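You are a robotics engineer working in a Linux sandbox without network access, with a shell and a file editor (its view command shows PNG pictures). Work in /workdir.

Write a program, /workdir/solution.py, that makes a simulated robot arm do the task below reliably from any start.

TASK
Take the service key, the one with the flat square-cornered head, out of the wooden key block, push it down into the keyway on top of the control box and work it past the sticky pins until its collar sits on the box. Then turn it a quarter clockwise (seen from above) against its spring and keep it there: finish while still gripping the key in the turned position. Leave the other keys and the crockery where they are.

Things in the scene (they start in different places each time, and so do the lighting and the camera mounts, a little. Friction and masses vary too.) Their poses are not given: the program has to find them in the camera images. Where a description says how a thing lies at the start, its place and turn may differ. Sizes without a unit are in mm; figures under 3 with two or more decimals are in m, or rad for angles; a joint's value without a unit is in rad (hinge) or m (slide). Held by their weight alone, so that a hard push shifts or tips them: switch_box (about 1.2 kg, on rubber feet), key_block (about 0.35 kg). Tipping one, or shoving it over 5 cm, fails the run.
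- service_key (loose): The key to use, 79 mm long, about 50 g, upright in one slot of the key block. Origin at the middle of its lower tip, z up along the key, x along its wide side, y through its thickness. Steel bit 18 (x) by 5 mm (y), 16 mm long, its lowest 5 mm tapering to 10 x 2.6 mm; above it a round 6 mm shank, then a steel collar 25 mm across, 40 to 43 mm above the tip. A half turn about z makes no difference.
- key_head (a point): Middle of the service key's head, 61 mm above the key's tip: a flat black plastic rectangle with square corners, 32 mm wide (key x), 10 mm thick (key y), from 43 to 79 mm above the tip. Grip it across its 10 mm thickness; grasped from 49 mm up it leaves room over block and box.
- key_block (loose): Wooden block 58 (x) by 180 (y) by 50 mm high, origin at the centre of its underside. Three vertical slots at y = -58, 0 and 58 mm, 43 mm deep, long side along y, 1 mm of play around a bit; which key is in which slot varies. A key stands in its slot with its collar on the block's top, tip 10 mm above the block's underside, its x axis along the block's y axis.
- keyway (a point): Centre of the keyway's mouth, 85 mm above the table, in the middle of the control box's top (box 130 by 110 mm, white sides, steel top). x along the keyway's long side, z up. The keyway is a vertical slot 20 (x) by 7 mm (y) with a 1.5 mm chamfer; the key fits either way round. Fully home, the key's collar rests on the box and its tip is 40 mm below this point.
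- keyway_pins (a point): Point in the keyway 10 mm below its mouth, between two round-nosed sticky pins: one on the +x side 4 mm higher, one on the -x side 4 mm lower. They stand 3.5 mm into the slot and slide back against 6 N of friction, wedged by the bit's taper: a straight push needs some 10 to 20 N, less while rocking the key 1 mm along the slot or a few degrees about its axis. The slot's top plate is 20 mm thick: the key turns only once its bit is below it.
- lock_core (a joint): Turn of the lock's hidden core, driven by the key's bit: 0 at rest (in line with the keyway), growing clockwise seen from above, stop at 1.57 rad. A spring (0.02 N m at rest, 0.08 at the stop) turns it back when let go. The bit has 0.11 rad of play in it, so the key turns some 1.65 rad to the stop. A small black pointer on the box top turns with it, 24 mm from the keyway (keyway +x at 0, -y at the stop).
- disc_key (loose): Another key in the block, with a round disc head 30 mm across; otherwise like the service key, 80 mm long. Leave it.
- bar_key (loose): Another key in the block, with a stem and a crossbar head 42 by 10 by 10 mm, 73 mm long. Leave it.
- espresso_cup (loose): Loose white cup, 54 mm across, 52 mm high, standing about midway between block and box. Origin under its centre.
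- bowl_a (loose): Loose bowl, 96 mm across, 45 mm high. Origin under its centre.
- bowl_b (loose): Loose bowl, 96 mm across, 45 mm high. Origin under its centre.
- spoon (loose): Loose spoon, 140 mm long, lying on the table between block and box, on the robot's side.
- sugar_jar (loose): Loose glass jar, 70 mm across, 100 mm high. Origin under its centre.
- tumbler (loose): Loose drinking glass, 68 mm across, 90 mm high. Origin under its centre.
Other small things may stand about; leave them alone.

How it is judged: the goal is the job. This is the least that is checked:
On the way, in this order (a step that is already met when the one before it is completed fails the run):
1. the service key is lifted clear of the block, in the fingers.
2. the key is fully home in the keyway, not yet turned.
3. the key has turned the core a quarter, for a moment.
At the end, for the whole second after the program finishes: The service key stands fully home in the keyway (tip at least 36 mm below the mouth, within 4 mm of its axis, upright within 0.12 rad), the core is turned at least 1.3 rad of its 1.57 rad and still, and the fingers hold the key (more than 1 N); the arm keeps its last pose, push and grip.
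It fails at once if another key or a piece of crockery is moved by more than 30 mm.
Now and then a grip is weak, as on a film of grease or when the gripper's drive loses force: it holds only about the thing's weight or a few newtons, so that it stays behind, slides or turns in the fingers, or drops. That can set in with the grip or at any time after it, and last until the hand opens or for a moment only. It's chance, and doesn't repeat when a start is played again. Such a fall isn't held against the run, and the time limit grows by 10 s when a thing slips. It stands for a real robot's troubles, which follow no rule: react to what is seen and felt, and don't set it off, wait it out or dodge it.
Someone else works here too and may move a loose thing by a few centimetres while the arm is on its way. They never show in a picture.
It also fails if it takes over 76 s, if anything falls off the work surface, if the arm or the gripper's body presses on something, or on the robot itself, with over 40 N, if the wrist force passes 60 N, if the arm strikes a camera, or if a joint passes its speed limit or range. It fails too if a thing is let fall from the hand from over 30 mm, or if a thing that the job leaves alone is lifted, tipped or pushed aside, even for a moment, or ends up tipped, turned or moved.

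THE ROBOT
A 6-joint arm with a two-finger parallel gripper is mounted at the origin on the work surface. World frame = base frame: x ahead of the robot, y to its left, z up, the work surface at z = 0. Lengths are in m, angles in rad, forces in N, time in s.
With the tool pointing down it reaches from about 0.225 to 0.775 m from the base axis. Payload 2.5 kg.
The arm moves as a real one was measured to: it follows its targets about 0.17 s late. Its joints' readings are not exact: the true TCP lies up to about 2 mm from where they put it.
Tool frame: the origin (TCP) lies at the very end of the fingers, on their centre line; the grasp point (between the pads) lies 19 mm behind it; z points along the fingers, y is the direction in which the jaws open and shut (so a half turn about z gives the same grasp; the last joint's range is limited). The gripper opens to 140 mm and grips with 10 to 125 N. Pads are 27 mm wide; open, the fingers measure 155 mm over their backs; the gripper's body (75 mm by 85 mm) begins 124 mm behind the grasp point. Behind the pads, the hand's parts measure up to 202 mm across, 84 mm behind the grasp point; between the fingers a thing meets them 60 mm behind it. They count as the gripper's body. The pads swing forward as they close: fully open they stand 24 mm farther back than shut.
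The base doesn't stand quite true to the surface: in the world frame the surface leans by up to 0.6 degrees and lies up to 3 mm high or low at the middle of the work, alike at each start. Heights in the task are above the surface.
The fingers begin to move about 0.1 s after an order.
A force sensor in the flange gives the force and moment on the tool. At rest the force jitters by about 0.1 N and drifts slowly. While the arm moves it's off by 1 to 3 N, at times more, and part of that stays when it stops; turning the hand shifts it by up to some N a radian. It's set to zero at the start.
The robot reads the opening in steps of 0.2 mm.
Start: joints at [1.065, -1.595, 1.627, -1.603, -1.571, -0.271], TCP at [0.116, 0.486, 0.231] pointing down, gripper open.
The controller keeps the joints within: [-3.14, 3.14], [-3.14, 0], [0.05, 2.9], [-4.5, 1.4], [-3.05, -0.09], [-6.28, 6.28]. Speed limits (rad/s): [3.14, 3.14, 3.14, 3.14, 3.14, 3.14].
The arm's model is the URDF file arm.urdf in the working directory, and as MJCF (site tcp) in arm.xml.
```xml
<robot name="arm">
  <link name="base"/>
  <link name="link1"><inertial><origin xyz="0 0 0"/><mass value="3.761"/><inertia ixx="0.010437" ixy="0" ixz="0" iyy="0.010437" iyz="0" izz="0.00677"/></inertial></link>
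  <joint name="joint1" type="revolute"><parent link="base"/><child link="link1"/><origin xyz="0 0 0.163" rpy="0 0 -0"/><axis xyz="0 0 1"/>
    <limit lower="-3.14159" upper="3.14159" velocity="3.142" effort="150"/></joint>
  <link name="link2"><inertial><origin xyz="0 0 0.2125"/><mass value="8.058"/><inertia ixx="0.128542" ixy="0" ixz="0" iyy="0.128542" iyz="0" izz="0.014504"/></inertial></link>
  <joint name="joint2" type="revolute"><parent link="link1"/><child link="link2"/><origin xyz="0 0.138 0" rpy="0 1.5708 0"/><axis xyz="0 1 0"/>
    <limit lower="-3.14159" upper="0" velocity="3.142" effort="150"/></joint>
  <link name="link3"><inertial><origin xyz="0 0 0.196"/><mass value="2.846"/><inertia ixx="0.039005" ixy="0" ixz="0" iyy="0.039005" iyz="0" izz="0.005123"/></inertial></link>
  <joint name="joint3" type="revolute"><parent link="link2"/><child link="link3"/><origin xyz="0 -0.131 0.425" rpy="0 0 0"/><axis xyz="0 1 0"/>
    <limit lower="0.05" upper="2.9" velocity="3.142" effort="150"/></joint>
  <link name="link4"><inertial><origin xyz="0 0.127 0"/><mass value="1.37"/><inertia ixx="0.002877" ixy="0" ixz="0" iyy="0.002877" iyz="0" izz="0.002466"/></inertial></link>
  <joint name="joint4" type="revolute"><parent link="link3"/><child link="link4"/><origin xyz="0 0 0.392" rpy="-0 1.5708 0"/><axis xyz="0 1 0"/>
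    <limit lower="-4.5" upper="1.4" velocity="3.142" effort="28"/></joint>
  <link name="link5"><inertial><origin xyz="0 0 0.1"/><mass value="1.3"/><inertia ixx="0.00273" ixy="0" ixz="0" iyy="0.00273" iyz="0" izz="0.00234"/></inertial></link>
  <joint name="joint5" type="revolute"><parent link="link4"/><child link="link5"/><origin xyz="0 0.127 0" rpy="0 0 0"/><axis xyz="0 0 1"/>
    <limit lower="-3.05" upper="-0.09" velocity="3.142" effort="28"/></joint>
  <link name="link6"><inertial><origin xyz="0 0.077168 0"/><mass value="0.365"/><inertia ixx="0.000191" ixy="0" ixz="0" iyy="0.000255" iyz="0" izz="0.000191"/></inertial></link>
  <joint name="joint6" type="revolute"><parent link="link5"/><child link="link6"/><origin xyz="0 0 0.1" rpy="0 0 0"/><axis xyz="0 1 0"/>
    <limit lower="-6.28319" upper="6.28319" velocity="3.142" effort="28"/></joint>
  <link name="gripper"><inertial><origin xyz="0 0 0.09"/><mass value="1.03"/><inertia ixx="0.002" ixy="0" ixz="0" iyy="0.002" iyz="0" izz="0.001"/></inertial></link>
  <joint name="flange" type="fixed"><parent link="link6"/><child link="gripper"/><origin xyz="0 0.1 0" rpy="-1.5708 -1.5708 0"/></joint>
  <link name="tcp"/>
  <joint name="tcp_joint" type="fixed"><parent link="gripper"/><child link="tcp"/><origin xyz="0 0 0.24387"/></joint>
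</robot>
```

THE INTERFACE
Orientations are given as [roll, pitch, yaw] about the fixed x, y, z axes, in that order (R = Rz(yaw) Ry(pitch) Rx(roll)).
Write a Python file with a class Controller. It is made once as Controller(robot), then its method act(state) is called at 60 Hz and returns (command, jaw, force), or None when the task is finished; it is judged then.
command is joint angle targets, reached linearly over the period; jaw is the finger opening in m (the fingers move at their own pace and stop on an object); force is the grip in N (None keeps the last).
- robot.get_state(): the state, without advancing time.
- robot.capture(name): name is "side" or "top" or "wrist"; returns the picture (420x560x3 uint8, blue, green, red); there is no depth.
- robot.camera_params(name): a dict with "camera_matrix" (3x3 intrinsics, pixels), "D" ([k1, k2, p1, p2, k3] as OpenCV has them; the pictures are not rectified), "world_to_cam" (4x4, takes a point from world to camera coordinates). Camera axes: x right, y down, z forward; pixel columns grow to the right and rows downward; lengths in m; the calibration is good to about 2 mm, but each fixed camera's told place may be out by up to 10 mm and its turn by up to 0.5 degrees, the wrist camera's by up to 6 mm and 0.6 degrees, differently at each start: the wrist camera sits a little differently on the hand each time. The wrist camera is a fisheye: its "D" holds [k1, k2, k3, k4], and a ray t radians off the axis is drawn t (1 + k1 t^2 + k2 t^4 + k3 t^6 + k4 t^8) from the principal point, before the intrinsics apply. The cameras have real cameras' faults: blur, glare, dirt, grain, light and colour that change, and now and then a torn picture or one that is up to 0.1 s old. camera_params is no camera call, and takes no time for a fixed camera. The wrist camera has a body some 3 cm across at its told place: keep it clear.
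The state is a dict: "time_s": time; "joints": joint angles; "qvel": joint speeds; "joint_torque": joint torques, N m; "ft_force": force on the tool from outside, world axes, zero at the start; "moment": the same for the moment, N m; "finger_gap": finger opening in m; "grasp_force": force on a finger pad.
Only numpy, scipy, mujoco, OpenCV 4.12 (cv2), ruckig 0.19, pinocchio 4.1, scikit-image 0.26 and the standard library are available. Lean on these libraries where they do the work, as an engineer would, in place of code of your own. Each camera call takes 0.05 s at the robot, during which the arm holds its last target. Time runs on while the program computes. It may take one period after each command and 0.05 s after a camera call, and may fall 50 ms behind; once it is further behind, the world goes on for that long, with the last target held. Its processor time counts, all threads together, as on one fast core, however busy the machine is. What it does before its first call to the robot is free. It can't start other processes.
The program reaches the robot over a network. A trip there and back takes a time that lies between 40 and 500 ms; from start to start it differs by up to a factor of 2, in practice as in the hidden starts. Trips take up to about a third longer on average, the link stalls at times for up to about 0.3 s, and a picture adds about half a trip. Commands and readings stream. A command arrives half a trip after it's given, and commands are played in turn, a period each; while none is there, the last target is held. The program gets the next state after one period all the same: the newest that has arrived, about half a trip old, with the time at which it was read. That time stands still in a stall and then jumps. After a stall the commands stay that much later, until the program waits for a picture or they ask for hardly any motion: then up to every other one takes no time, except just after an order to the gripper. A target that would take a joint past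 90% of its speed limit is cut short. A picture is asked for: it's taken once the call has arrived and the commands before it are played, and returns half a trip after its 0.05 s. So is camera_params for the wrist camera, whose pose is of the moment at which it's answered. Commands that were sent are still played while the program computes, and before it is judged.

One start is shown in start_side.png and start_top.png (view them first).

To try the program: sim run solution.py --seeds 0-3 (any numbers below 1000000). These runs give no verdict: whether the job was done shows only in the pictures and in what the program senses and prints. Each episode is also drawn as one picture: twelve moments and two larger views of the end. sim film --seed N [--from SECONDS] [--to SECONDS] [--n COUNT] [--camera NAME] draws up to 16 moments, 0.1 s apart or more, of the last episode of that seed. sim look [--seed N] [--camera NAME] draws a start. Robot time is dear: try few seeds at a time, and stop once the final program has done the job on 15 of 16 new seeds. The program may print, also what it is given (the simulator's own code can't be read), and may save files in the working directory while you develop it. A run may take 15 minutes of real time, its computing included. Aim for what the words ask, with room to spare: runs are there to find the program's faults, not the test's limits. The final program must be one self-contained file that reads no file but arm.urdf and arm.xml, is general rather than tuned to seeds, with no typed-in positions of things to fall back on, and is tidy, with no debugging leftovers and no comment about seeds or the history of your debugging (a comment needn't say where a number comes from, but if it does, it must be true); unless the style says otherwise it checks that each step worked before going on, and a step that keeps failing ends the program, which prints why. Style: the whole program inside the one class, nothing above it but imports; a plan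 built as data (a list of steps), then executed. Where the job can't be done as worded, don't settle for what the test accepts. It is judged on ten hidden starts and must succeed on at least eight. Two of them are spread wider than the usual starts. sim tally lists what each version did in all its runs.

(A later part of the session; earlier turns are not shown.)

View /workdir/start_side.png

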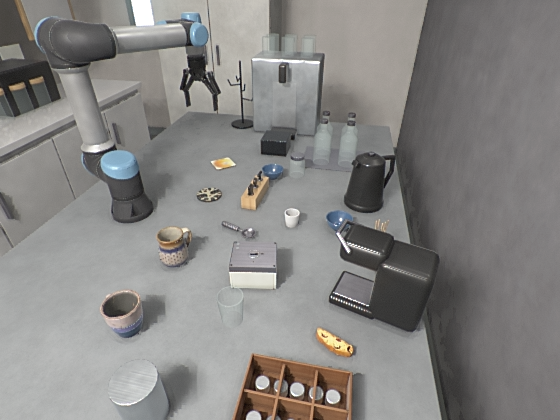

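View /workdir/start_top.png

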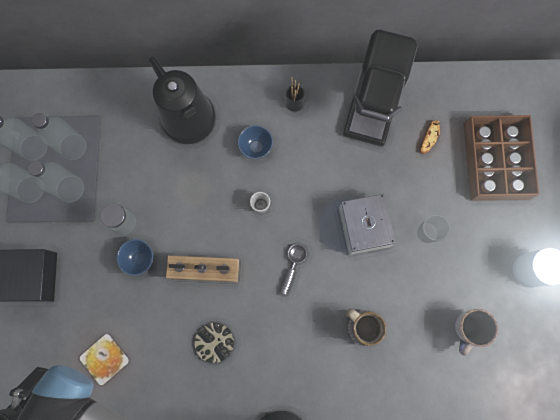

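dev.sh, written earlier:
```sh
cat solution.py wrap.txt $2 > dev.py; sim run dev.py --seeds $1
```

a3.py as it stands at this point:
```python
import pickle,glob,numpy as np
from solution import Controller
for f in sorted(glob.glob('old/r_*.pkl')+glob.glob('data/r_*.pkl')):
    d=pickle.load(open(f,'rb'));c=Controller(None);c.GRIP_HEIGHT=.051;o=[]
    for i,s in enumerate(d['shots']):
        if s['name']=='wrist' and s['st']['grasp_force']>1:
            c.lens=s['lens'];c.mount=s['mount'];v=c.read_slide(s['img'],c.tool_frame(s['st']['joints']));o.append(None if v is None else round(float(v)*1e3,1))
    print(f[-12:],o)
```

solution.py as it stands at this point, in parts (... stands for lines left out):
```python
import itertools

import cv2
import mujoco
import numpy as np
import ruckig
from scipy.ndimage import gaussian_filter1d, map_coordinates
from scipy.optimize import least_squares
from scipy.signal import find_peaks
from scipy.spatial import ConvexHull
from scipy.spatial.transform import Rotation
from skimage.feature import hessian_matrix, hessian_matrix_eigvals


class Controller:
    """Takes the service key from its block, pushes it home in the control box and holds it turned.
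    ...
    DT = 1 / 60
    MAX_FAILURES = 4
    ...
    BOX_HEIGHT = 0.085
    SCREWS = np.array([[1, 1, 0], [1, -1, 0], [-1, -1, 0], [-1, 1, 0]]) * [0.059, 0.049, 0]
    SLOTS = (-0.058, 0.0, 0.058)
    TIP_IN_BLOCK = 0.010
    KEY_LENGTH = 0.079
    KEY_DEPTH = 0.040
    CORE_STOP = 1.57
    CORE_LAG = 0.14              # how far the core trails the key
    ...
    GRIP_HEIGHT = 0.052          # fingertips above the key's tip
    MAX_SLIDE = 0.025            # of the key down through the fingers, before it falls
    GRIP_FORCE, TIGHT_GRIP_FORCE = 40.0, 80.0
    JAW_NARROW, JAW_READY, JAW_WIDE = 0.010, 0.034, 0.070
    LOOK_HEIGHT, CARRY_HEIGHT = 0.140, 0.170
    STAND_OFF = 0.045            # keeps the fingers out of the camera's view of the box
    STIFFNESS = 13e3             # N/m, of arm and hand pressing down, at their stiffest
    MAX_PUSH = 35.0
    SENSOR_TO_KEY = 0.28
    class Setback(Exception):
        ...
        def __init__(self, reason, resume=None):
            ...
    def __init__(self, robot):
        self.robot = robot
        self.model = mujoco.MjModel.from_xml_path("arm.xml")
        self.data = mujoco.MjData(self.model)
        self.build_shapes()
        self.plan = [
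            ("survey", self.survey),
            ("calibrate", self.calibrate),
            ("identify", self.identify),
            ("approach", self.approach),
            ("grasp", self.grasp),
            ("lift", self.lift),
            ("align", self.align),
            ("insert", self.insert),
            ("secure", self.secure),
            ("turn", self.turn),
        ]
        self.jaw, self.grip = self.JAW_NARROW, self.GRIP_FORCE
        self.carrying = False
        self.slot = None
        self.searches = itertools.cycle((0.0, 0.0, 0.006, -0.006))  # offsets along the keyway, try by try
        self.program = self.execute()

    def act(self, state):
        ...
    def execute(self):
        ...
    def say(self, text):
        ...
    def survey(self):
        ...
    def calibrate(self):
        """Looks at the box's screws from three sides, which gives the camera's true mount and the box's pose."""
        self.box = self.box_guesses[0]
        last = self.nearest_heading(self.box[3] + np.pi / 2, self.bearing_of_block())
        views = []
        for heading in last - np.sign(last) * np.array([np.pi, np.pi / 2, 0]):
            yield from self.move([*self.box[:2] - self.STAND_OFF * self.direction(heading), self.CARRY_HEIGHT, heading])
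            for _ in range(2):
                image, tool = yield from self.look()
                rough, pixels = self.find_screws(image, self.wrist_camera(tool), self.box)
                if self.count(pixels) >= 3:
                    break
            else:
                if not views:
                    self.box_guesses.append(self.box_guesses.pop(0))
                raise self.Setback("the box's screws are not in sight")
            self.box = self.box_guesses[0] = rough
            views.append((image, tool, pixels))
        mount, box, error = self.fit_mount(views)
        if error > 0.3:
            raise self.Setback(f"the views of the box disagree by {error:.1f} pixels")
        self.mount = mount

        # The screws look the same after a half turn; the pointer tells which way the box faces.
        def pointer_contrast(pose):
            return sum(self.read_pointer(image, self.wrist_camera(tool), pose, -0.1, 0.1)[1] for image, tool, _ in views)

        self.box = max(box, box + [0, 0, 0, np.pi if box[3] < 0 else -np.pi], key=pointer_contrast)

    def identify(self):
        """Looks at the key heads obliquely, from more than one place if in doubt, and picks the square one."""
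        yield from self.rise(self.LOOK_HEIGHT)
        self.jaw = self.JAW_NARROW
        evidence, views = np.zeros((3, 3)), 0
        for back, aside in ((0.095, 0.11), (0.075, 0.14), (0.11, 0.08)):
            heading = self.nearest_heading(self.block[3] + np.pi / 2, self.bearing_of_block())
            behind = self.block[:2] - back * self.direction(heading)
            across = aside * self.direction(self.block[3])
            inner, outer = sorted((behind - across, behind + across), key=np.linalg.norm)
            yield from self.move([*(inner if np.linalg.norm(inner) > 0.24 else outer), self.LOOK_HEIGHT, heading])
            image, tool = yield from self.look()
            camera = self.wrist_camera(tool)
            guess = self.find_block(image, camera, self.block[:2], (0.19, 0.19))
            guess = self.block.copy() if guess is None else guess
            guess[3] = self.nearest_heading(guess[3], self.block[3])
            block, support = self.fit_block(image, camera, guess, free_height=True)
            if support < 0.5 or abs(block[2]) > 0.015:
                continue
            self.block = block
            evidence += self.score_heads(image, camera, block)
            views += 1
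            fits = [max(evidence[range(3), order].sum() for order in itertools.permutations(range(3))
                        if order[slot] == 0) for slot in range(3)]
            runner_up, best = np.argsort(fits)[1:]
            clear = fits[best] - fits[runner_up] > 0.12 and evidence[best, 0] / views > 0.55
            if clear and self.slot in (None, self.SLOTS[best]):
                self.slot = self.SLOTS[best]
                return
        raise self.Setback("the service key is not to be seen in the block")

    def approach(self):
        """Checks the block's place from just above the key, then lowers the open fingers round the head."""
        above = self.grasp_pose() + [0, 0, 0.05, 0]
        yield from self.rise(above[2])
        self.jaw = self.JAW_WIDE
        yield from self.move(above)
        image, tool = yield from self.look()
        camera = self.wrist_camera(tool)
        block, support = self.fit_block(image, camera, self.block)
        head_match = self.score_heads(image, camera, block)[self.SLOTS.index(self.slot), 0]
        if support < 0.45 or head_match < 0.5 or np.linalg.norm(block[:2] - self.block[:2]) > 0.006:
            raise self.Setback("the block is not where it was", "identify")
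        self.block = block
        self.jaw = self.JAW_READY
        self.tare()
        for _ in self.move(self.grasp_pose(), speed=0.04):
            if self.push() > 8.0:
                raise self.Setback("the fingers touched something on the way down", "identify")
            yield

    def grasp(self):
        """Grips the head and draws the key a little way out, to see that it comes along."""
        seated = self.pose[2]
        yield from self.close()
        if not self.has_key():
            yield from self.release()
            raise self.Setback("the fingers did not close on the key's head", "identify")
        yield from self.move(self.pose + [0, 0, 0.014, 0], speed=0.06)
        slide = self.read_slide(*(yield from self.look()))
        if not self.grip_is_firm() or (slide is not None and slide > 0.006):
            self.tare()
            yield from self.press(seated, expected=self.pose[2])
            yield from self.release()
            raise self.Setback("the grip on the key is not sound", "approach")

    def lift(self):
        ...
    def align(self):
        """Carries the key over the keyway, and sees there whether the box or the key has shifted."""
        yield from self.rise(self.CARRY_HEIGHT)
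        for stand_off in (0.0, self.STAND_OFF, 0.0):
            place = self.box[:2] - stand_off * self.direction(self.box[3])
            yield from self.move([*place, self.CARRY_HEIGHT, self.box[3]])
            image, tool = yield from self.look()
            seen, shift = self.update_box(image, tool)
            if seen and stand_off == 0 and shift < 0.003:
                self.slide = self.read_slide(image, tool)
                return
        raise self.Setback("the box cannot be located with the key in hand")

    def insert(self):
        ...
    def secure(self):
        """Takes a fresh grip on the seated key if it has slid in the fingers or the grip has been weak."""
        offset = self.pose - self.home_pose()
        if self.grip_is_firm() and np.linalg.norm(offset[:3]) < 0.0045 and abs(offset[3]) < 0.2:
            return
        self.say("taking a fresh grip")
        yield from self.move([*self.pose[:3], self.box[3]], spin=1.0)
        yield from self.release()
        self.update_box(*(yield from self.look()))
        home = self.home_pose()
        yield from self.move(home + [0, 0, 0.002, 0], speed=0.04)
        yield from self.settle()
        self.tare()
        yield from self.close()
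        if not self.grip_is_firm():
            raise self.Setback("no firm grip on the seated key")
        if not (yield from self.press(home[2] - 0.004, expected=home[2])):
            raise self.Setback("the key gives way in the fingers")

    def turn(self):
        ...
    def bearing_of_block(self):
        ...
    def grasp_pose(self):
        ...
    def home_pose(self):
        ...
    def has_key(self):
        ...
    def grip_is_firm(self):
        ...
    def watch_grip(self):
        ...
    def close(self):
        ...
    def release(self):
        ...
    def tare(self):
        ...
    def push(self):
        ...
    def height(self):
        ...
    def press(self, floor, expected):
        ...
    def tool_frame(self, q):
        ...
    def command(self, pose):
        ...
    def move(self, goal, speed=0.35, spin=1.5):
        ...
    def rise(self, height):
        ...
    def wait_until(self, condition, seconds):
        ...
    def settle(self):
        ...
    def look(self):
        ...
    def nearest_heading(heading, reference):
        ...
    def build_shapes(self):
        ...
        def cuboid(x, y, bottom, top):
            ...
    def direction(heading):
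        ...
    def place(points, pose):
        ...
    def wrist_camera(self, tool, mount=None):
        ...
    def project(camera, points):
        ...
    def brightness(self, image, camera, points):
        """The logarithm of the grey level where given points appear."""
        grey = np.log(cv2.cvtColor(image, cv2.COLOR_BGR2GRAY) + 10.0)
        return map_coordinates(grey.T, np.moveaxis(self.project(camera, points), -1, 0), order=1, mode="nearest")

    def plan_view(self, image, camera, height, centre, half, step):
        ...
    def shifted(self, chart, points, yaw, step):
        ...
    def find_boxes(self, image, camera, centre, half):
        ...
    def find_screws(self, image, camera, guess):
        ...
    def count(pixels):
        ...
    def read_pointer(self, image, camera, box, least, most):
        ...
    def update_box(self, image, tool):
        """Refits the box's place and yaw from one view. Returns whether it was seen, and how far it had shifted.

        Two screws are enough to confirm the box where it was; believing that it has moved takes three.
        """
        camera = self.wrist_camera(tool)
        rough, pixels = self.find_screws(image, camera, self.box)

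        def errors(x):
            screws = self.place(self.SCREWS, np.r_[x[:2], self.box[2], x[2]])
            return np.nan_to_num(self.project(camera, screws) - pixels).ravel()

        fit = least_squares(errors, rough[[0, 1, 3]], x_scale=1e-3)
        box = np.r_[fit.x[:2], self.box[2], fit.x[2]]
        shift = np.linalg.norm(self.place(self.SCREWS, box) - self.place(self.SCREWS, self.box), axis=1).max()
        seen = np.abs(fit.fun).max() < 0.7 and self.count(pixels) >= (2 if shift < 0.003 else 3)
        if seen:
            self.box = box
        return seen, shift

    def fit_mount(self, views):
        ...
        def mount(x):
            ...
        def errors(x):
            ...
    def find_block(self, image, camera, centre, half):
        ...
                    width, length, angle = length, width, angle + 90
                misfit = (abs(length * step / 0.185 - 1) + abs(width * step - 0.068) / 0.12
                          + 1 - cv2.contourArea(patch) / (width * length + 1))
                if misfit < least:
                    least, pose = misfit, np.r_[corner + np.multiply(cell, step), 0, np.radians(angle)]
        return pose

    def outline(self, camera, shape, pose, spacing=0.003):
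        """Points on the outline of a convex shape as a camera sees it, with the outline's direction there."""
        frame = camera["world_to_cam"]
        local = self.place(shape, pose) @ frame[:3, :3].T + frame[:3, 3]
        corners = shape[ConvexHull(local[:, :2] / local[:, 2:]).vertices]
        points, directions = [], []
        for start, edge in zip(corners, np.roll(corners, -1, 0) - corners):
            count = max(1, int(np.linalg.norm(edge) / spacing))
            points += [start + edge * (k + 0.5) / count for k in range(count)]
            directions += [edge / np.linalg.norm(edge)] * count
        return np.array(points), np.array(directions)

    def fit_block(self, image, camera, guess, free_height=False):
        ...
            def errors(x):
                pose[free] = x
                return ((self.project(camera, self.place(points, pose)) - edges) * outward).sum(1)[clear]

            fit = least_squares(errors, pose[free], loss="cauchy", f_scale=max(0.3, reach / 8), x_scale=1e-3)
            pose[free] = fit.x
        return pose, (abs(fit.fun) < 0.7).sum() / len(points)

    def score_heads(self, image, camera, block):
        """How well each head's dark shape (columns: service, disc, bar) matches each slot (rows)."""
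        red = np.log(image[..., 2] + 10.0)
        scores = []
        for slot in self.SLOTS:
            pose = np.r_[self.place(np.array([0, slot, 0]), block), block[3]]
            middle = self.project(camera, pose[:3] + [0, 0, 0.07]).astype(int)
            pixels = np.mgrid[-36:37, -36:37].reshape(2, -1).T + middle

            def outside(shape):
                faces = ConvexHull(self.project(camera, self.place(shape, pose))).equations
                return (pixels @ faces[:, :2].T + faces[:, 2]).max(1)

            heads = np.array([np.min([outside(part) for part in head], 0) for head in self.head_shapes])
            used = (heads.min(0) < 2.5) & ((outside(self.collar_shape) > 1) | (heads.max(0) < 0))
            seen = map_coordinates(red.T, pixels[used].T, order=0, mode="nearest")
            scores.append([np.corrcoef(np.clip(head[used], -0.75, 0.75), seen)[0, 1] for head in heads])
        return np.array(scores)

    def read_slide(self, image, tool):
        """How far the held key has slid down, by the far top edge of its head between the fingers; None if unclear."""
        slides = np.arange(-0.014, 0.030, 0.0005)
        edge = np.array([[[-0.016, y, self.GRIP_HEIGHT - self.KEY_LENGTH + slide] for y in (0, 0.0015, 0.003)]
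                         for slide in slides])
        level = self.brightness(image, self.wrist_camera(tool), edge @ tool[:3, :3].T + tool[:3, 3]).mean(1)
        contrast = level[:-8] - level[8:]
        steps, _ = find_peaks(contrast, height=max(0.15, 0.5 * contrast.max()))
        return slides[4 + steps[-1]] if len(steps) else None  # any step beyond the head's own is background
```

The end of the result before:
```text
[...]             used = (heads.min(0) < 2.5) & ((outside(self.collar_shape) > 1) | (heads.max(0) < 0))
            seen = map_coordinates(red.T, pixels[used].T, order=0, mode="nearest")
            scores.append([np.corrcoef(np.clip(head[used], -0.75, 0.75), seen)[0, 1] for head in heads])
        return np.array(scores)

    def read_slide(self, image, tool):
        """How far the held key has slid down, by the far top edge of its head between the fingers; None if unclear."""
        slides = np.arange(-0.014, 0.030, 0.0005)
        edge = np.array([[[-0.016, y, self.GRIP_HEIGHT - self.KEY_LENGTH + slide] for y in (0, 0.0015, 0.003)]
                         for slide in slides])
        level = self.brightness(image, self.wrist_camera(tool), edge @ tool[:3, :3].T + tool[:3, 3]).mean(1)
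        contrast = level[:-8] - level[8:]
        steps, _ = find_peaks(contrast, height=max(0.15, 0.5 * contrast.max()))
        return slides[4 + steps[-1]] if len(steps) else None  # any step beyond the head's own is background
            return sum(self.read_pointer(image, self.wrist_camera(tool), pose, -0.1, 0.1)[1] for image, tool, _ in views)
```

```bash
cd /workdir; cat > edit5.py <<'E'
s=open('solution.py').read()
def rep(a,b):
    global s
    assert a in s,a
    s=s.replace(a,b)
rep("from scipy.signal import find_peaks\n","")
a=s.index("        contrast = level[:-8] - level[8:]")
s=s[:a]+'''        slides, contrast = slides[4:-4], level[:-8] - level[8:]
        # Reflections and the background have edges too, so a fair edge at the unslid place is believed first.
        unslid = contrast * (abs(slides) < 0.004)
        if unslid.max() > max(0.15, 0.4 * contrast.max()):
            return slides[unslid.argmax()]
        return slides[contrast.argmax()] if contrast.max() > 0.25 else None
'''
rep('''        """The logarithm of the grey level where given points appear."""
        grey = np.log(cv2.cvtColor(image, cv2.COLOR_BGR2GRAY) + 10.0)
        return map_coordinates(grey.T,''','''        """The logarithm of the red level, in which both wood and steel are light, where given points appear."""
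        red = np.log(image[..., 2] + 10.0)
        return map_coordinates(red.T,''')
rep('''        yield from self.move(self.pose + [0, 0, 0.014, 0], speed=0.06)
        slide = self.read_slide(*(yield from self.look()))
        if not self.grip_is_firm() or (slide is not None and slide > 0.006):
''','''        before = self.read_slide(*(yield from self.look()))
        yield from self.move(self.pose + [0, 0, 0.014, 0], speed=0.06)
        after = self.read_slide(*(yield from self.look()))
        slid = before is not None and after is not None and after - max(before, 0.0) > 0.006
        if slid or not self.grip_is_firm():
''')
rep('''        for stand_off in (0.0, self.STAND_OFF, 0.0):
''','''        for stand_off in (0.0, self.STAND_OFF, 1.5 * self.STAND_OFF):
''')
rep('''            seen, shift = self.update_box(image, tool)
            if seen and stand_off == 0 and shift < 0.003:
''','''            if self.update_box(image, tool):
''')
rep("Returns whether it was seen, and how far it had shifted.","Returns whether it was seen well enough for that.")
rep("return seen, shift","return seen")
rep('''        for heading in last - np.sign(last) * np.array([np.pi, np.pi / 2, 0]):
            yield from self.move([*self.box[:2] - self.STAND_OFF * self.direction(heading), self.CARRY_HEIGHT, heading])
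''','''        for heading in last - np.copysign([np.pi, np.pi / 2, 0], last):
            place = self.box[:2] - self.STAND_OFF * self.direction(heading)
            yield from self.move([*place, self.CARRY_HEIGHT, heading])
''')
rep("if error > 0.3:","if error > 0.4:")
rep('''            return sum(self.read_pointer(image, self.wrist_camera(tool), pose, -0.1, 0.1)[1] for image, tool, _ in views)
''','''            return sum(self.read_pointer(image, self.wrist_camera(tool), pose, -0.1, 0.1)[1]
                       for image, tool, _ in views)
''')
rep("home + [0, 0, 0.002, 0]","home + [0, 0, 0.001, 0]")
rep("home[2] - 0.004, expected","home[2] - 0.006, expected")
rep("        self.slot = None\n","        self.slot = None         # where the service key stands along the block\n")
rep('''        """How well each head's dark shape (columns: service, disc, bar) matches each slot (rows)."""''','''        """How well each head's dark shape (columns: service, disc, bar) matches each slot (rows)."""''')
open('solution.py','w').write(s)
E
python3 edit5.py; python3 a3.py; awk 'length>120' solution.py; sed -n '/--- touch/,/--- geometry/p' solution.py
```

```bash
cd /workdir; sim run solution.py --seeds 100-107 | grep -v -E '(survey|calibrate|identify|approach|lift|align|secure): done|printed'
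```

```text
2095.687.pkl [12.0, 0.0, 0.0, -1.5, -1.5, 3.5]
2095.907.pkl [-1.0, -1.0, 3.0]
2096.044.pkl [1.0, 1.0, 3.5]
1082.641.pkl [-0.5, 1.0, -0.5, -0.5, -0.5, -0.5, -0.5]
1082.728.pkl [-1.5, -1.5, -1.5, -2.0, -1.5, -1.5, -1.5]
1082.744.pkl [1.5, 2.0, 0.0, 0.0, 0.0, 0.0, 0.0]
1082.749.pkl [2.0, 1.5, 0.0, 0.0, 0.0, 0.0, 0.0]
1462.454.pkl [1.0, 1.5, 1.5]
1462.455.pkl [3.0, 3.0, 3.0]
1462.531.pkl [-1.0, -0.5, 5.5]
1462.548.pkl [-0.5, -0.5, -0.5]
1563.660.pkl [1.5, 1.5, 1.5]
1565.037.pkl [0.0, 0.0, 0.0]
1568.610.pkl [-0.5, -0.5, -0.5]
1580.722.pkl [0.0, 0.0, 3.5]
1855.395.pkl [-1.0, -1.0, -1.0, -1.0, -1.0, -1.0, -1.0, -1.0, -1.0]
1855.544.pkl [14.0, 14.0, 14.0, 3.5]
1855.579.pkl [0.5, 0.5, 0.5, 0.5, 0.5, 0.5, 0.5]
1855.659.pkl [2.5]
    # ------------------------------------------------------------------ touch

    def has_key(self):
        return 0.005 < self.state["finger_gap"] < 0.014

    def grip_is_firm(self):
        """True while the pads press on the head as hard as ordered, and have not had to be tightened."""
        return self.has_key() and self.grip == self.GRIP_FORCE and self.state["grasp_force"] > 0.85 * self.grip

    def watch_grip(self):
        """While the key is carried: tightens a grip that weakens, and notices when the key is gone."""
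        if self.state["finger_gap"] < 0.002:
            self.carrying = False
            raise self.Setback("the key has slipped out of the fingers", "identify")
        if self.grip == self.GRIP_FORCE and not self.grip_is_firm():
            self.say("the grip weakens: tightening it")
            self.grip = self.TIGHT_GRIP_FORCE

    def close(self):
        yield from self.settle()
        self.jaw, self.grip = 0.0, self.GRIP_FORCE
        yield from self.wait_until(self.grip_is_firm, 1.3)

    def release(self):
        yield from self.settle()
        self.jaw = self.JAW_READY
        yield from self.wait_until(lambda: self.state["finger_gap"] > 0.8 * self.JAW_READY, 1.5)

    def tare(self):
        self.rest_force, self.rest_moment = self.state["ft_force"], self.state["moment"]

    def push(self):
        return self.state["ft_force"][2] - self.rest_force[2]

    def height(self):
        return self.tool_frame(self.state["joints"])[2, 3]

    def press(self, floor, expected):
        """Lowers the key with bounded force, at most to `floor`, and ends with only a light push.

        Above the `expected` landing height, resistance is worked through by pushing and rocking.
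        Returns True if the key landed at or below that height, False if it stuck or met nothing.
        """
        goal, rocking, landed = self.pose.copy(), 0.0, False
        lowest, progress_time = self.height(), self.state["time_s"]
        for tick in itertools.count():
            height, push = self.height(), self.push()
            if height < lowest - 0.001:
                lowest, progress_time = height, self.state["time_s"]
            landed = height < expected + 0.002 and push > 7.0
            if landed or height < floor + 0.0005 or self.state["time_s"] > progress_time + 2.0:
                break

            # Readings come late, so the force is bounded by how far the target may lead the arm.
            near = height < expected + 0.004
            lead = (0.55 if near else 1.0) * self.MAX_PUSH / self.STIFFNESS
            descent = 0.010 * np.clip(1 - push / (0.8 * self.MAX_PUSH), 0, 1) * self.DT
            goal[2] = min(goal[2], max(goal[2] - descent, height - lead, floor))

            # Give way to side forces; the moment shows them more cleanly than the force reading does.
            moment = self.state["moment"] - self.rest_moment
            sideways = np.array([-moment[1], moment[0]]) / self.SENSOR_TO_KEY
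            goal[:2] += 4e-4 * (sideways - np.clip(sideways, -4, 4)) * self.DT

            rocking += (float(push > 5.0 and not near) - rocking) * self.DT / 0.2
            yield from self.command(goal + [0, 0, 0, 0.05 * rocking * np.sin(3 * np.pi * tick * self.DT)])
        yield from self.move(goal)
        for _ in range(3):
            yield from self.wait_until(lambda: False, 0.5)
            if self.push() < 8.0:
                break
            yield from self.move(self.pose + [0, 0, (self.push() - 3.0) / self.STIFFNESS, 0])
        return landed

    # ------------------------------------------------------------------ motion

    def tool_frame(self, q):
        self.data.qpos[:] = q
        mujoco.mj_kinematics(self.model, self.data)
        frame = np.eye(4)
        frame[:3, :3] = self.data.site("tcp").xmat.reshape(3, 3)
        frame[:3, 3] = self.data.site("tcp").xpos
        return frame

    def command(self, pose):
        """Sends the hand to a nearby pose for one period."""
        if self.carrying:
            self.watch_grip()
        self.pose = np.array(pose, float)
        turn = Rotation.from_euler("xyz", [np.pi, 0, pose[3]]).as_matrix()
        jacobian = np.zeros((6, 6))
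        for _ in range(2):
            tool = self.tool_frame(self.q)
            mujoco.mj_comPos(self.model, self.data)
            mujoco.mj_jacSite(self.model, self.data, jacobian[:3], jacobian[3:], 0)
            error = np.r_[self.pose[:3] - tool[:3, 3], Rotation.from_matrix(turn @ tool[:3, :3].T).as_rotvec()]
            self.q = self.q + np.linalg.solve(jacobian, error)
        yield

    def move(self, goal, speed=0.35, spin=1.5):
        """Moves the hand along a straight line, with limited jerk."""
        start, span = self.pose, np.array(goal, float) - self.pose
        length, angle = np.linalg.norm(span[:3]) + 1e-6, abs(span[3]) + 1e-6
        request, path = ruckig.InputParameter(1), ruckig.Trajectory(1)
        request.current_position, request.target_position = [0.0], [1.0]
        request.max_velocity = [min(speed / length, spin / angle, 100)]
        request.max_acceleration = [min(1.0 / length, 5.0 / angle, 1000)]
        request.max_jerk = [min(6.0 / length, 30.0 / angle, 10000)]
        ruckig.Ruckig(1).calculate(request, path)
        for tick in range(1, int(path.duration / self.DT) + 2):
            yield from self.command(start + span * path.at_time(min(tick * self.DT, path.duration))[0][0])

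    def rise(self, height):
        if self.pose[2] < height - 0.001:
            yield from self.move([*self.pose[:2], height, self.pose[3]], speed=0.2)

    def wait_until(self, condition, seconds):
        for _ in range(round(seconds / self.DT)):
            if condition():
                return
            yield from self.command(self.pose)

    def settle(self):
        """Waits until the arm has caught up with its target."""
        yield from self.wait_until(lambda: np.abs(self.state["joints"] - self.q).max() < 3e-3
                                   and np.abs(self.state["qvel"]).max() < 0.01, 1.5)

    def look(self):
        """Returns a wrist picture taken at rest, and the tool frame that goes with it."""
        yield from self.settle()
        image = self.robot.capture("wrist")
        yield
        return image, self.tool_frame(self.state["joints"])

    @staticmethod
    def nearest_heading(heading, reference):
        """The heading, give or take half turns, that is nearest to the reference."""
        return heading + np.pi * round((reference - heading) / np.pi)

    # ------------------------------------------------------------------ geometry
```

```text
seed 100: ran (27.58 s, 0.45 s of it while the program computed)
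  peaks (forces smoothed over 0.04 s; joint_speed as a share of its limit): {'wrist_N': 1.27, 'joint_speed': 0.52}
    [ 13.5 s] approach: the block is not where it was
    [ 17.3 s] approach: the block is not where it was
    [ 22.4 s] approach: the block is not where it was
    [ 26.1 s] approach: the block is not where it was
    [ 26.1 s] giving up, because 'approach' keeps failing: the block is not where it was
seed 101: ran (29.87 s, 0.38 s of it while the program computed)
  peaks (forces smoothed over 0.04 s; joint_speed as a share of its limit): {'wrist_N': 22.9, 'joint_speed': 0.52}
    [ 14.9 s] grasp: done
    [ 25.7 s] insert: done
    [ 28.5 s] the pointer reads 1.55 rad
    [ 28.5 s] turn: done
seed 102: ran (33.95 s, 0.23 s of it while the program computed)
  peaks (forces smoothed over 0.04 s; joint_speed as a share of its limit): {'wrist_N': 14.96, 'joint_speed': 0.5}; upsets: ['switch_box was moved 26 mm at 2.5 s']
    [ 17.3 s] grasp: done
    [ 29.6 s] insert: done
    [ 32.5 s] the pointer reads 1.55 rad
    [ 32.5 s] turn: done
seed 103: ran (26.19 s, 0.31 s of it while the program computed)
  peaks (forces smoothed over 0.04 s; joint_speed as a share of its limit): {'wrist_N': 1.27, 'joint_speed': 0.54}; upsets: ['switch_box was moved 18 mm at 2.8 s']
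    [ 12.3 s] approach: the block is not where it was
    [ 16.5 s] approach: the block is not where it was
    [ 20.6 s] approach: the block is not where it was
    [ 24.7 s] approach: the block is not where it was
    [ 24.7 s] giving up, because 'approach' keeps failing: the block is not where it was
seed 104: ran (32.32 s, 0.26 s of it while the program computed)
  peaks (forces smoothed over 0.04 s; joint_speed as a share of its limit): {'wrist_N': 12.81, 'joint_speed': 0.5}
    [ 15.5 s] grasp: done
    [ 28.0 s] insert: done
    [ 30.9 s] the pointer reads 1.55 rad
    [ 30.9 s] turn: done
seed 105: ran (31.11 s, 0.31 s of it while the program computed)
  peaks (forces smoothed over 0.04 s; joint_speed as a share of its limit): {'wrist_N': 13.83, 'joint_speed': 0.5}; upsets: ['switch_box was moved 29 mm at 2.4 s']
    [ 15.2 s] grasp: done
    [ 26.9 s] insert: done
    [ 29.7 s] the pointer reads 1.54 rad
    [ 29.7 s] turn: done
seed 106: ran (39.89 s, 0.32 s of it while the program computed)
  peaks (forces smoothed over 0.04 s; joint_speed as a share of its limit): {'wrist_N': 17.81, 'joint_speed': 0.51}
    [ 19.6 s] grasp: the grip on the key is not sound
    [ 24.4 s] grasp: done
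    [ 35.7 s] insert: done
    [ 38.5 s] the pointer reads 1.56 rad
    [ 38.5 s] turn: done
seed 107: ran (34.57 s, 0.36 s of it while the program computed)
  peaks (forces smoothed over 0.04 s; joint_speed as a share of its limit): {'wrist_N': 12.79, 'joint_speed': 0.5}
    [ 17.0 s] grasp: done
    [ 30.1 s] insert: done
    [ 33.1 s] the pointer reads 1.54 rad
    [ 33.1 s] turn: done
seed 100 drawn, picture: /workdir/pics/film_39_100.png
seed 101 drawn, picture: /workdir/pics/film_39_101.png
seed 102 drawn, picture: /workdir/pics/film_39_102.png
seed 103 drawn, picture: /workdir/pics/film_39_103.png
seed 104 drawn, picture: /workdir/pics/film_39_104.png
seed 105 drawn, picture: /workdir/pics/film_39_105.png
seed 106 drawn, picture: /workdir/pics/film_39_106.png
seed 107 drawn, picture: /workdir/pics/film_39_107.png
8 run
```

```bash
cd /workdir; mv data/r_* old; cat > inj.txt <<'E'

class Controller(Controller):
    MAX_FAILURES=1
E
bash dev.sh 100,103 inj.txt | tail -30; cat > a4.py <<'E'
import pickle,glob,cv2,numpy as np
from solution import Controller
np.set_printoptions(precision=4,suppress=True)
R=[]
for f in sorted(glob.glob('data/r_*')):
    d=pickle.load(open(f,'rb'));c=Controller(None);r=[]
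    for s in d['shots'][-2:]:
        c.lens=s['lens'];c.mount=s['mount'];cam=c.wrist_camera(c.tool_frame(s['st']['joints']));b0=d['shots'][-1]['block']
        b,sup=c.fit_block(s['img'],cam,b0);print(b0,b,sup,c.score_heads(s['img'],cam,b).round(2).tolist())
        P,_=c.outline(cam,c.block_shape,b);u=c.project(cam,c.place(P,b));im=cv2.resize(s['img'],None,fx=4,fy=4,interpolation=cv2.INTER_CUBIC)
        for v in u: cv2.circle(im,tuple(np.round(v*4+1.5).astype(int)),1,(0,255,0),-1)
        m=(u.mean(0)*4).astype(int);r.append(im[m[1]-400:m[1]+400,m[0]-400:m[0]+400])
    R.append(np.hstack(r))
cv2.imwrite('m.png',np.vstack(R))
E
python3 a4.py
```

View /workdir/m.png

```text
seed 100: ran (14.22 s, 0.28 s of it while the program computed)
  peaks (forces smoothed over 0.04 s; joint_speed as a share of its limit): {'wrist_N': 1.27, 'joint_speed': 0.52}
  printed:
    data/r_1799222989.684.pkl
    [  0.1 s] survey: done
    [  8.0 s] calibrate: done
    [ 12.8 s] identify: the service key is not to be seen in the block
    [ 12.8 s] giving up, because 'identify' keeps failing: the service key is not to be seen in the block
seed 103: ran (13.73 s, 0.27 s of it while the program computed)
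  peaks (forces smoothed over 0.04 s; joint_speed as a share of its limit): {'wrist_N': 1.27, 'joint_speed': 0.54}; upsets: ['switch_box was moved 18 mm at 2.8 s']
  printed:
    data/r_1799222989.686.pkl
    [  0.1 s] survey: done
    [  8.5 s] calibrate: done
    [ 10.5 s] identify: done
    [ 12.3 s] approach: the block is not where it was
    [ 12.3 s] giving up, because 'approach' keeps failing: the block is not where it was
seed 100 drawn, picture: /workdir/pics/film_41_100.png
seed 103 drawn, picture: /workdir/pics/film_41_103.png
2 run
[ 0.6378 -0.2495 -0.0028  0.2432] [ 0.6389 -0.2493 -0.0028  0.2432] 0.48947368421052634 [[0.17, 0.17, -0.08], [-0.13, -0.24, -0.44], [0.07, 0.07, -0.15]]
[ 0.6378 -0.2495 -0.0028  0.2432] [ 0.6258 -0.2522 -0.0028  0.2409] 0.6263157894736842 [[0.61, 0.72, 0.55], [0.64, 0.6, 0.81], [0.81, 0.78, 0.56]]
[ 0.5991  0.1587 -0.0015  0.0951] [ 0.5991  0.1587 -0.0015  0.095 ] 0.9894736842105263 [[0.73, 0.92, 0.57], [0.53, 0.56, 0.89], [0.88, 0.82, 0.63]]
[ 0.5991  0.1587 -0.0015  0.0951] [ 0.5994  0.1497 -0.0015  0.0983] 0.6684210526315789 [[0.25, 0.12, 0.31], [0.52, 0.55, 0.53], [0.37, 0.53, 0.39]]
```

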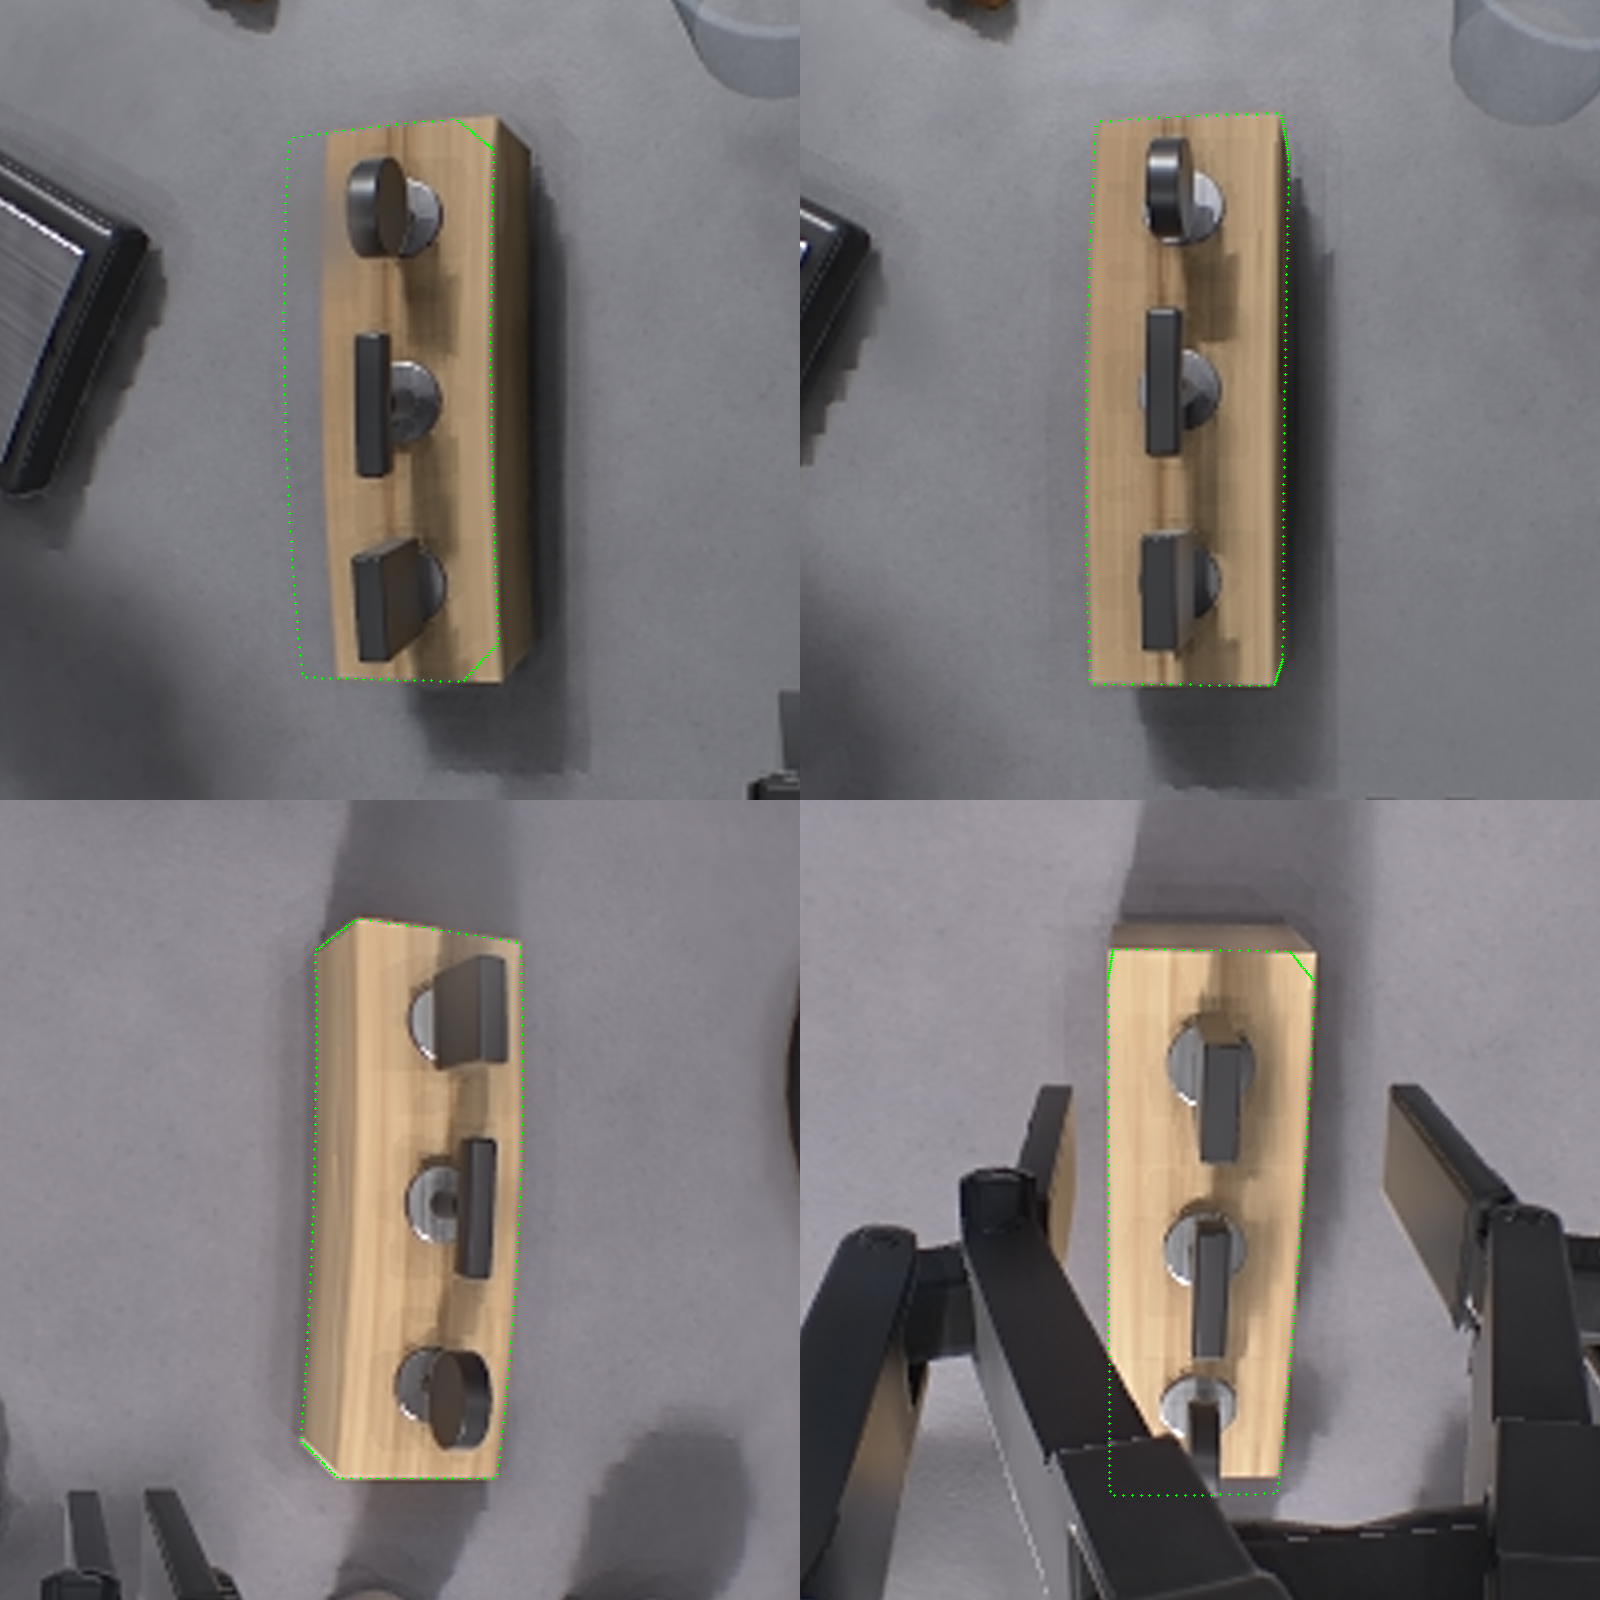

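```bash
cd /workdir; cp solution.py prev.py; cat > edit6.py <<'E'
s=open('solution.py').read()
def rep(a,b):
    global s
    assert a in s,a
    s=s.replace(a,b)
a=s.index("    def outline(");b=s.index("    def score_heads(")
s=s[:a]+'''    def block_edges(self, camera, pose):
        """Points on the rim of the block's top and on its silhouette, with their pixels and outward normals there."""
        frame = camera["world_to_cam"]
        local = self.place(self.block_shape, pose) @ frame[:3, :3].T + frame[:3, 3]
        lines = set()
        for corners in (np.arange(8), np.flatnonzero(self.block_shape[:, 2] > 0)):
            ring = corners[ConvexHull(local[corners, :2] / local[corners, 2:]).vertices]
            lines |= set(zip(ring, np.roll(ring, -1)))
        points, ahead = [], []
        for start, end in self.block_shape[sorted(lines)]:
            upright = start[2] != end[2]
            if not upright:
                marks = np.linspace(start, end, round(np.linalg.norm(end - start) / 0.003))
                points += list(marks[1:-1])
                ahead += list(marks[2:])
        pixels, further = self.project(camera, self.place(np.array([points, ahead]), pose))
        along = further - pixels
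        return np.array(points), pixels, along[:, ::-1] * [1, -1] / np.linalg.norm(along, axis=1, keepdims=True)

    def fit_block(self, image, camera, guess, rough):
        """Fits the block's edges to where the wood's colour falls off. Returns the pose and the share of edges found.

        A rough guess is searched round widely, and its height is fitted too.
        """
        blue, _, red = cv2.split(image.astype(np.float32))
        wood = red - blue * np.median(red / (blue + 1))

        def drop(pixels, outward):
            inner, outer = [map_coordinates(wood.T, np.moveaxis(pixels + side * outward, -1, 0), order=1)
                            for side in (-1, 1)]
            return inner - outer

        points, pixels, outward = self.block_edges(camera, guess)
        places = np.arange(-12, 13) * 0.00125 if rough else np.arange(-3, 4) * 0.001
        yaws = np.arange(-4, 5) * 0.015 if rough else [0.0]
        changes = np.array(list(itertools.product(places, places, [0.0], yaws)))
        rates = [(self.project(camera, self.place(points, guess + 1e-4 * axis)) - pixels) / 1e-4 for axis in np.eye(4)]
        scores = np.sqrt(drop(pixels + np.tensordot(changes, rates, 1), outward).clip(2, None)).sum(1)
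        pose, free = guess + changes[scores.argmax()], [0, 1, 2, 3] if rough else [0, 1, 3]

        for reach in (3.5, 2.5, 2.5):
            points, pixels, outward = self.block_edges(camera, pose)
            offsets = np.arange(-reach, reach + 0.1, 0.25)
            drops = drop(pixels + offsets[:, None, None] * outward, outward)
            strength, peak = drops.max(0), offsets[drops.argmax(0)]
            weights = (drops - 0.6 * strength).clip(0, None) * (abs(offsets[:, None] - peak) < 2)
            edges = pixels + outward * (offsets @ weights / (weights.sum(0) + 1e-9))[:, None]
            clear = (strength > max(3, 0.3 * np.percentile(strength, 75))) & (abs(peak) < reach)
            if clear.sum() < 20:
                return pose, 0.0

            def errors(x):
                pose[free] = x
                return ((self.project(camera, self.place(points, pose)) - edges) * outward).sum(1)[clear]

            fit = least_squares(errors, pose[free], loss="cauchy", f_scale=0.15 * reach, x_scale=1e-3)
            pose[free] = fit.x
        return pose, (abs(fit.fun) < 0.7).sum() / len(points)

'''+s[b:]
rep("guess, free_height=True)","guess, rough=True)")
rep("self.fit_block(image, camera, self.block)","self.fit_block(image, camera, self.block, rough=False)")
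open('solution.py','w').write(s)
E
python3 edit6.py; cat > a5.py <<'E'
import pickle,glob,numpy as np,itertools,time
from solution import Controller
np.set_printoptions(precision=1,suppress=True,linewidth=190)
for f in sorted(glob.glob('old/r_*.pkl')+glob.glob('data/r_*.pkl')):
    d=pickle.load(open(f,'rb'));c=Controller(None);S=d['shots'];b=None;o=[];n=0
    for i,s in enumerate(S):
        if s['name']!='wrist': continue
        T=c.tool_frame(s['st']['joints']);c.lens=s['lens'];c.mount=s['mount'];cam=c.wrist_camera(T)
        if abs(T[2,3]-.14)<.002 and s['st']['grasp_force']<1 and n<3:
            g=c.find_block(s['img'],cam,s['block'][:2],(.19,.19));n+=1
            if g is None: o.append('NONE');g=s['block'].copy()
            g[3]=c.nearest_heading(g[3],s['block'][3]);t=time.time();b,sup=c.fit_block(s['img'],cam,g,True);t=time.time()-t;e=c.score_heads(s['img'],cam,b)
            fits=[max(e[range(3),p].sum() for p in itertools.permutations(range(3)) if p[k]==0) for k in range(3)];r,k=np.argsort(fits)[1:]
            o.append('ID g%s z%.1f sup%.2f slot%d %.2f m%.2f tot%.2f|'%((b-g)[[0,1,3]]*1e3,b[2]*1e3,sup,k,e[k,0],fits[k]-fits[r],fits[k]))
        elif b is not None and s['st']['finger_gap']>.06 and np.linalg.norm(s['block'][:2]-b[:2])<.02:
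            p,sup=c.fit_block(s['img'],cam,b,False);ax=np.r_[-np.sin(b[3]),np.cos(b[3]),0,0]
            bad=max(c.score_heads(s['img'],cam,c.fit_block(s['img'],cam,b+dy*ax,False)[0])[k,0] for dy in(-.03,-.015,.015,.03))
            o.append('HOV d%s sup%.2f hm%.2f bad%.2f'%((p-b)[[0,1,3]]*1e3,sup,c.score_heads(s['img'],cam,p)[k,0],bad));break
    print(f[-12:-4],*o)
print(t)
E
python3 a5.py
```

```text
2989.684 ID g[ 3.6  0.5 -3.6] z-3.7 sup1.00 slot2 0.85 m0.19 tot2.54| ID g[3.9 0.6 4.7] z-3.9 sup1.00 slot2 0.86 m0.20 tot2.55| ID g[ 0.4  0.6 -3.2] z-2.7 sup0.72 slot2 0.81 m0.16 tot2.35|
2989.686 ID g[ 2.7  0.5 -3.7] z-0.5 sup0.92 slot2 0.87 m0.24 tot2.69| HOV d[ 0.1 -0.8  2.6] sup0.83 hm0.74 bad0.37
1082.641 ID g[ 4.1 -0.5 -0.1] z-2.5 sup0.99 slot1 0.92 m0.25 tot2.68| HOV d[-1.5  0.4  3.5] sup0.98 hm0.80 bad0.58
1082.728 ID g[ 2.3 -0.1  2.7] z0.3 sup0.73 slot2 0.88 m0.25 tot2.72| HOV d[-0.1  0.2  3.2] sup0.97 hm0.74 bad0.74
1082.744 ID g[ 3.1 -1.8 -1.8] z-0.0 sup1.00 slot2 0.93 m0.27 tot2.71| HOV d[-0.4  0.5  0.7] sup0.98 hm0.89 bad0.89
1082.749 ID g[ 3.1 -1.5 -0.3] z-2.8 sup0.97 slot1 0.88 m0.23 tot2.61| HOV d[-1.1  0.8  0.3] sup0.98 hm0.74 bad0.74
1462.454 ID g[1.8 0.1 7.9] z-1.7 sup0.80 slot1 0.83 m0.27 tot2.55| HOV d[-0.1  0.   4. ] sup0.83 hm0.80 bad0.69
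1462.455 ID g[ 1.6  0.8 -1.9] z-1.6 sup1.00 slot0 0.90 m0.23 tot2.71| HOV d[-0.1  1.5  3.6] sup0.77 hm0.87 bad0.32
1462.531 ID g[ 3.7 -0.7 -0. ] z-5.7 sup0.98 slot1 0.92 m0.21 tot2.65| HOV d[-0.3  0.1  1.7] sup0.89 hm0.83 bad0.50
1462.548 ID g[ 1.  -0.1  1.9] z-1.3 sup1.00 slot0 0.87 m0.25 tot2.64| HOV d[0.9 1.3 2.5] sup0.99 hm0.80 bad0.34
1563.660 ID g[ 1.7 -0.3  1.7] z-2.7 sup0.97 slot1 0.90 m0.24 tot2.61| HOV d[-0.1 -0.2  2.6] sup0.91 hm0.81 bad0.47
1565.037 ID g[-0.   0.4 -2.4] z0.3 sup0.92 slot1 0.86 m0.27 tot2.63| HOV d[0.8 0.9 2. ] sup0.96 hm0.87 bad0.14
1568.610 ID g[2.3 0.5 0.3] z-3.8 sup0.98 slot1 0.91 m0.21 tot2.69| HOV d[0.5 0.4 1.5] sup0.92 hm0.85 bad0.27
1580.722 ID g[ 3.2 -1.   0.5] z-5.2 sup0.98 slot0 0.87 m0.16 tot2.61| HOV d[-0.1  0.2  2.6] sup0.89 hm0.67 bad0.44
1855.395 ID g[0.2 0.7 1. ] z1.2 sup0.97 slot1 0.79 m0.25 tot2.49| ID g[ 0.2  0.9 -3.3] z1.0 sup0.98 slot1 0.76 m0.24 tot2.41| HOV d[1.4 1.1 2.1] sup0.97 hm0.83 bad0.35
1855.544 ID g[0.5 0.4 0.5] z-0.6 sup0.97 slot2 0.88 m0.19 tot2.63| HOV d[0.5 0.9 3.7] sup0.98 hm0.79 bad0.79
1855.579 ID g[ 1.7 -0.  -2.2] z-2.5 sup0.96 slot1 0.84 m0.29 tot2.52| HOV d[0.9 0.5 4.2] sup0.92 hm0.80 bad0.19
1855.659 ID g[0.7 0.5 2.1] z0.1 sup0.99 slot2 0.88 m0.23 tot2.63| HOV d[ 2.1  1.1 -0.2] sup0.74 hm0.86 bad0.27
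2095.687 ID g[ 2.5 -0.4  8.7] z0.8 sup0.78 slot1 0.88 m0.27 tot2.67| HOV d[-0.6 -0.5  1.9] sup0.98 hm0.70 bad0.70
2095.907 ID g[ 2.9 -0.8 -0.6] z1.2 sup0.72 slot0 0.87 m0.33 tot2.67| HOV d[-0.4 -0.4  3.3] sup0.98 hm0.72 bad0.72
2096.044 ID g[ 1.9  0.3 -5. ] z-2.5 sup0.79 slot0 0.83 m0.20 tot2.58| HOV d[1.9 2.2 5.4] sup0.81 hm0.85 bad0.60
0.4101536273956299
```

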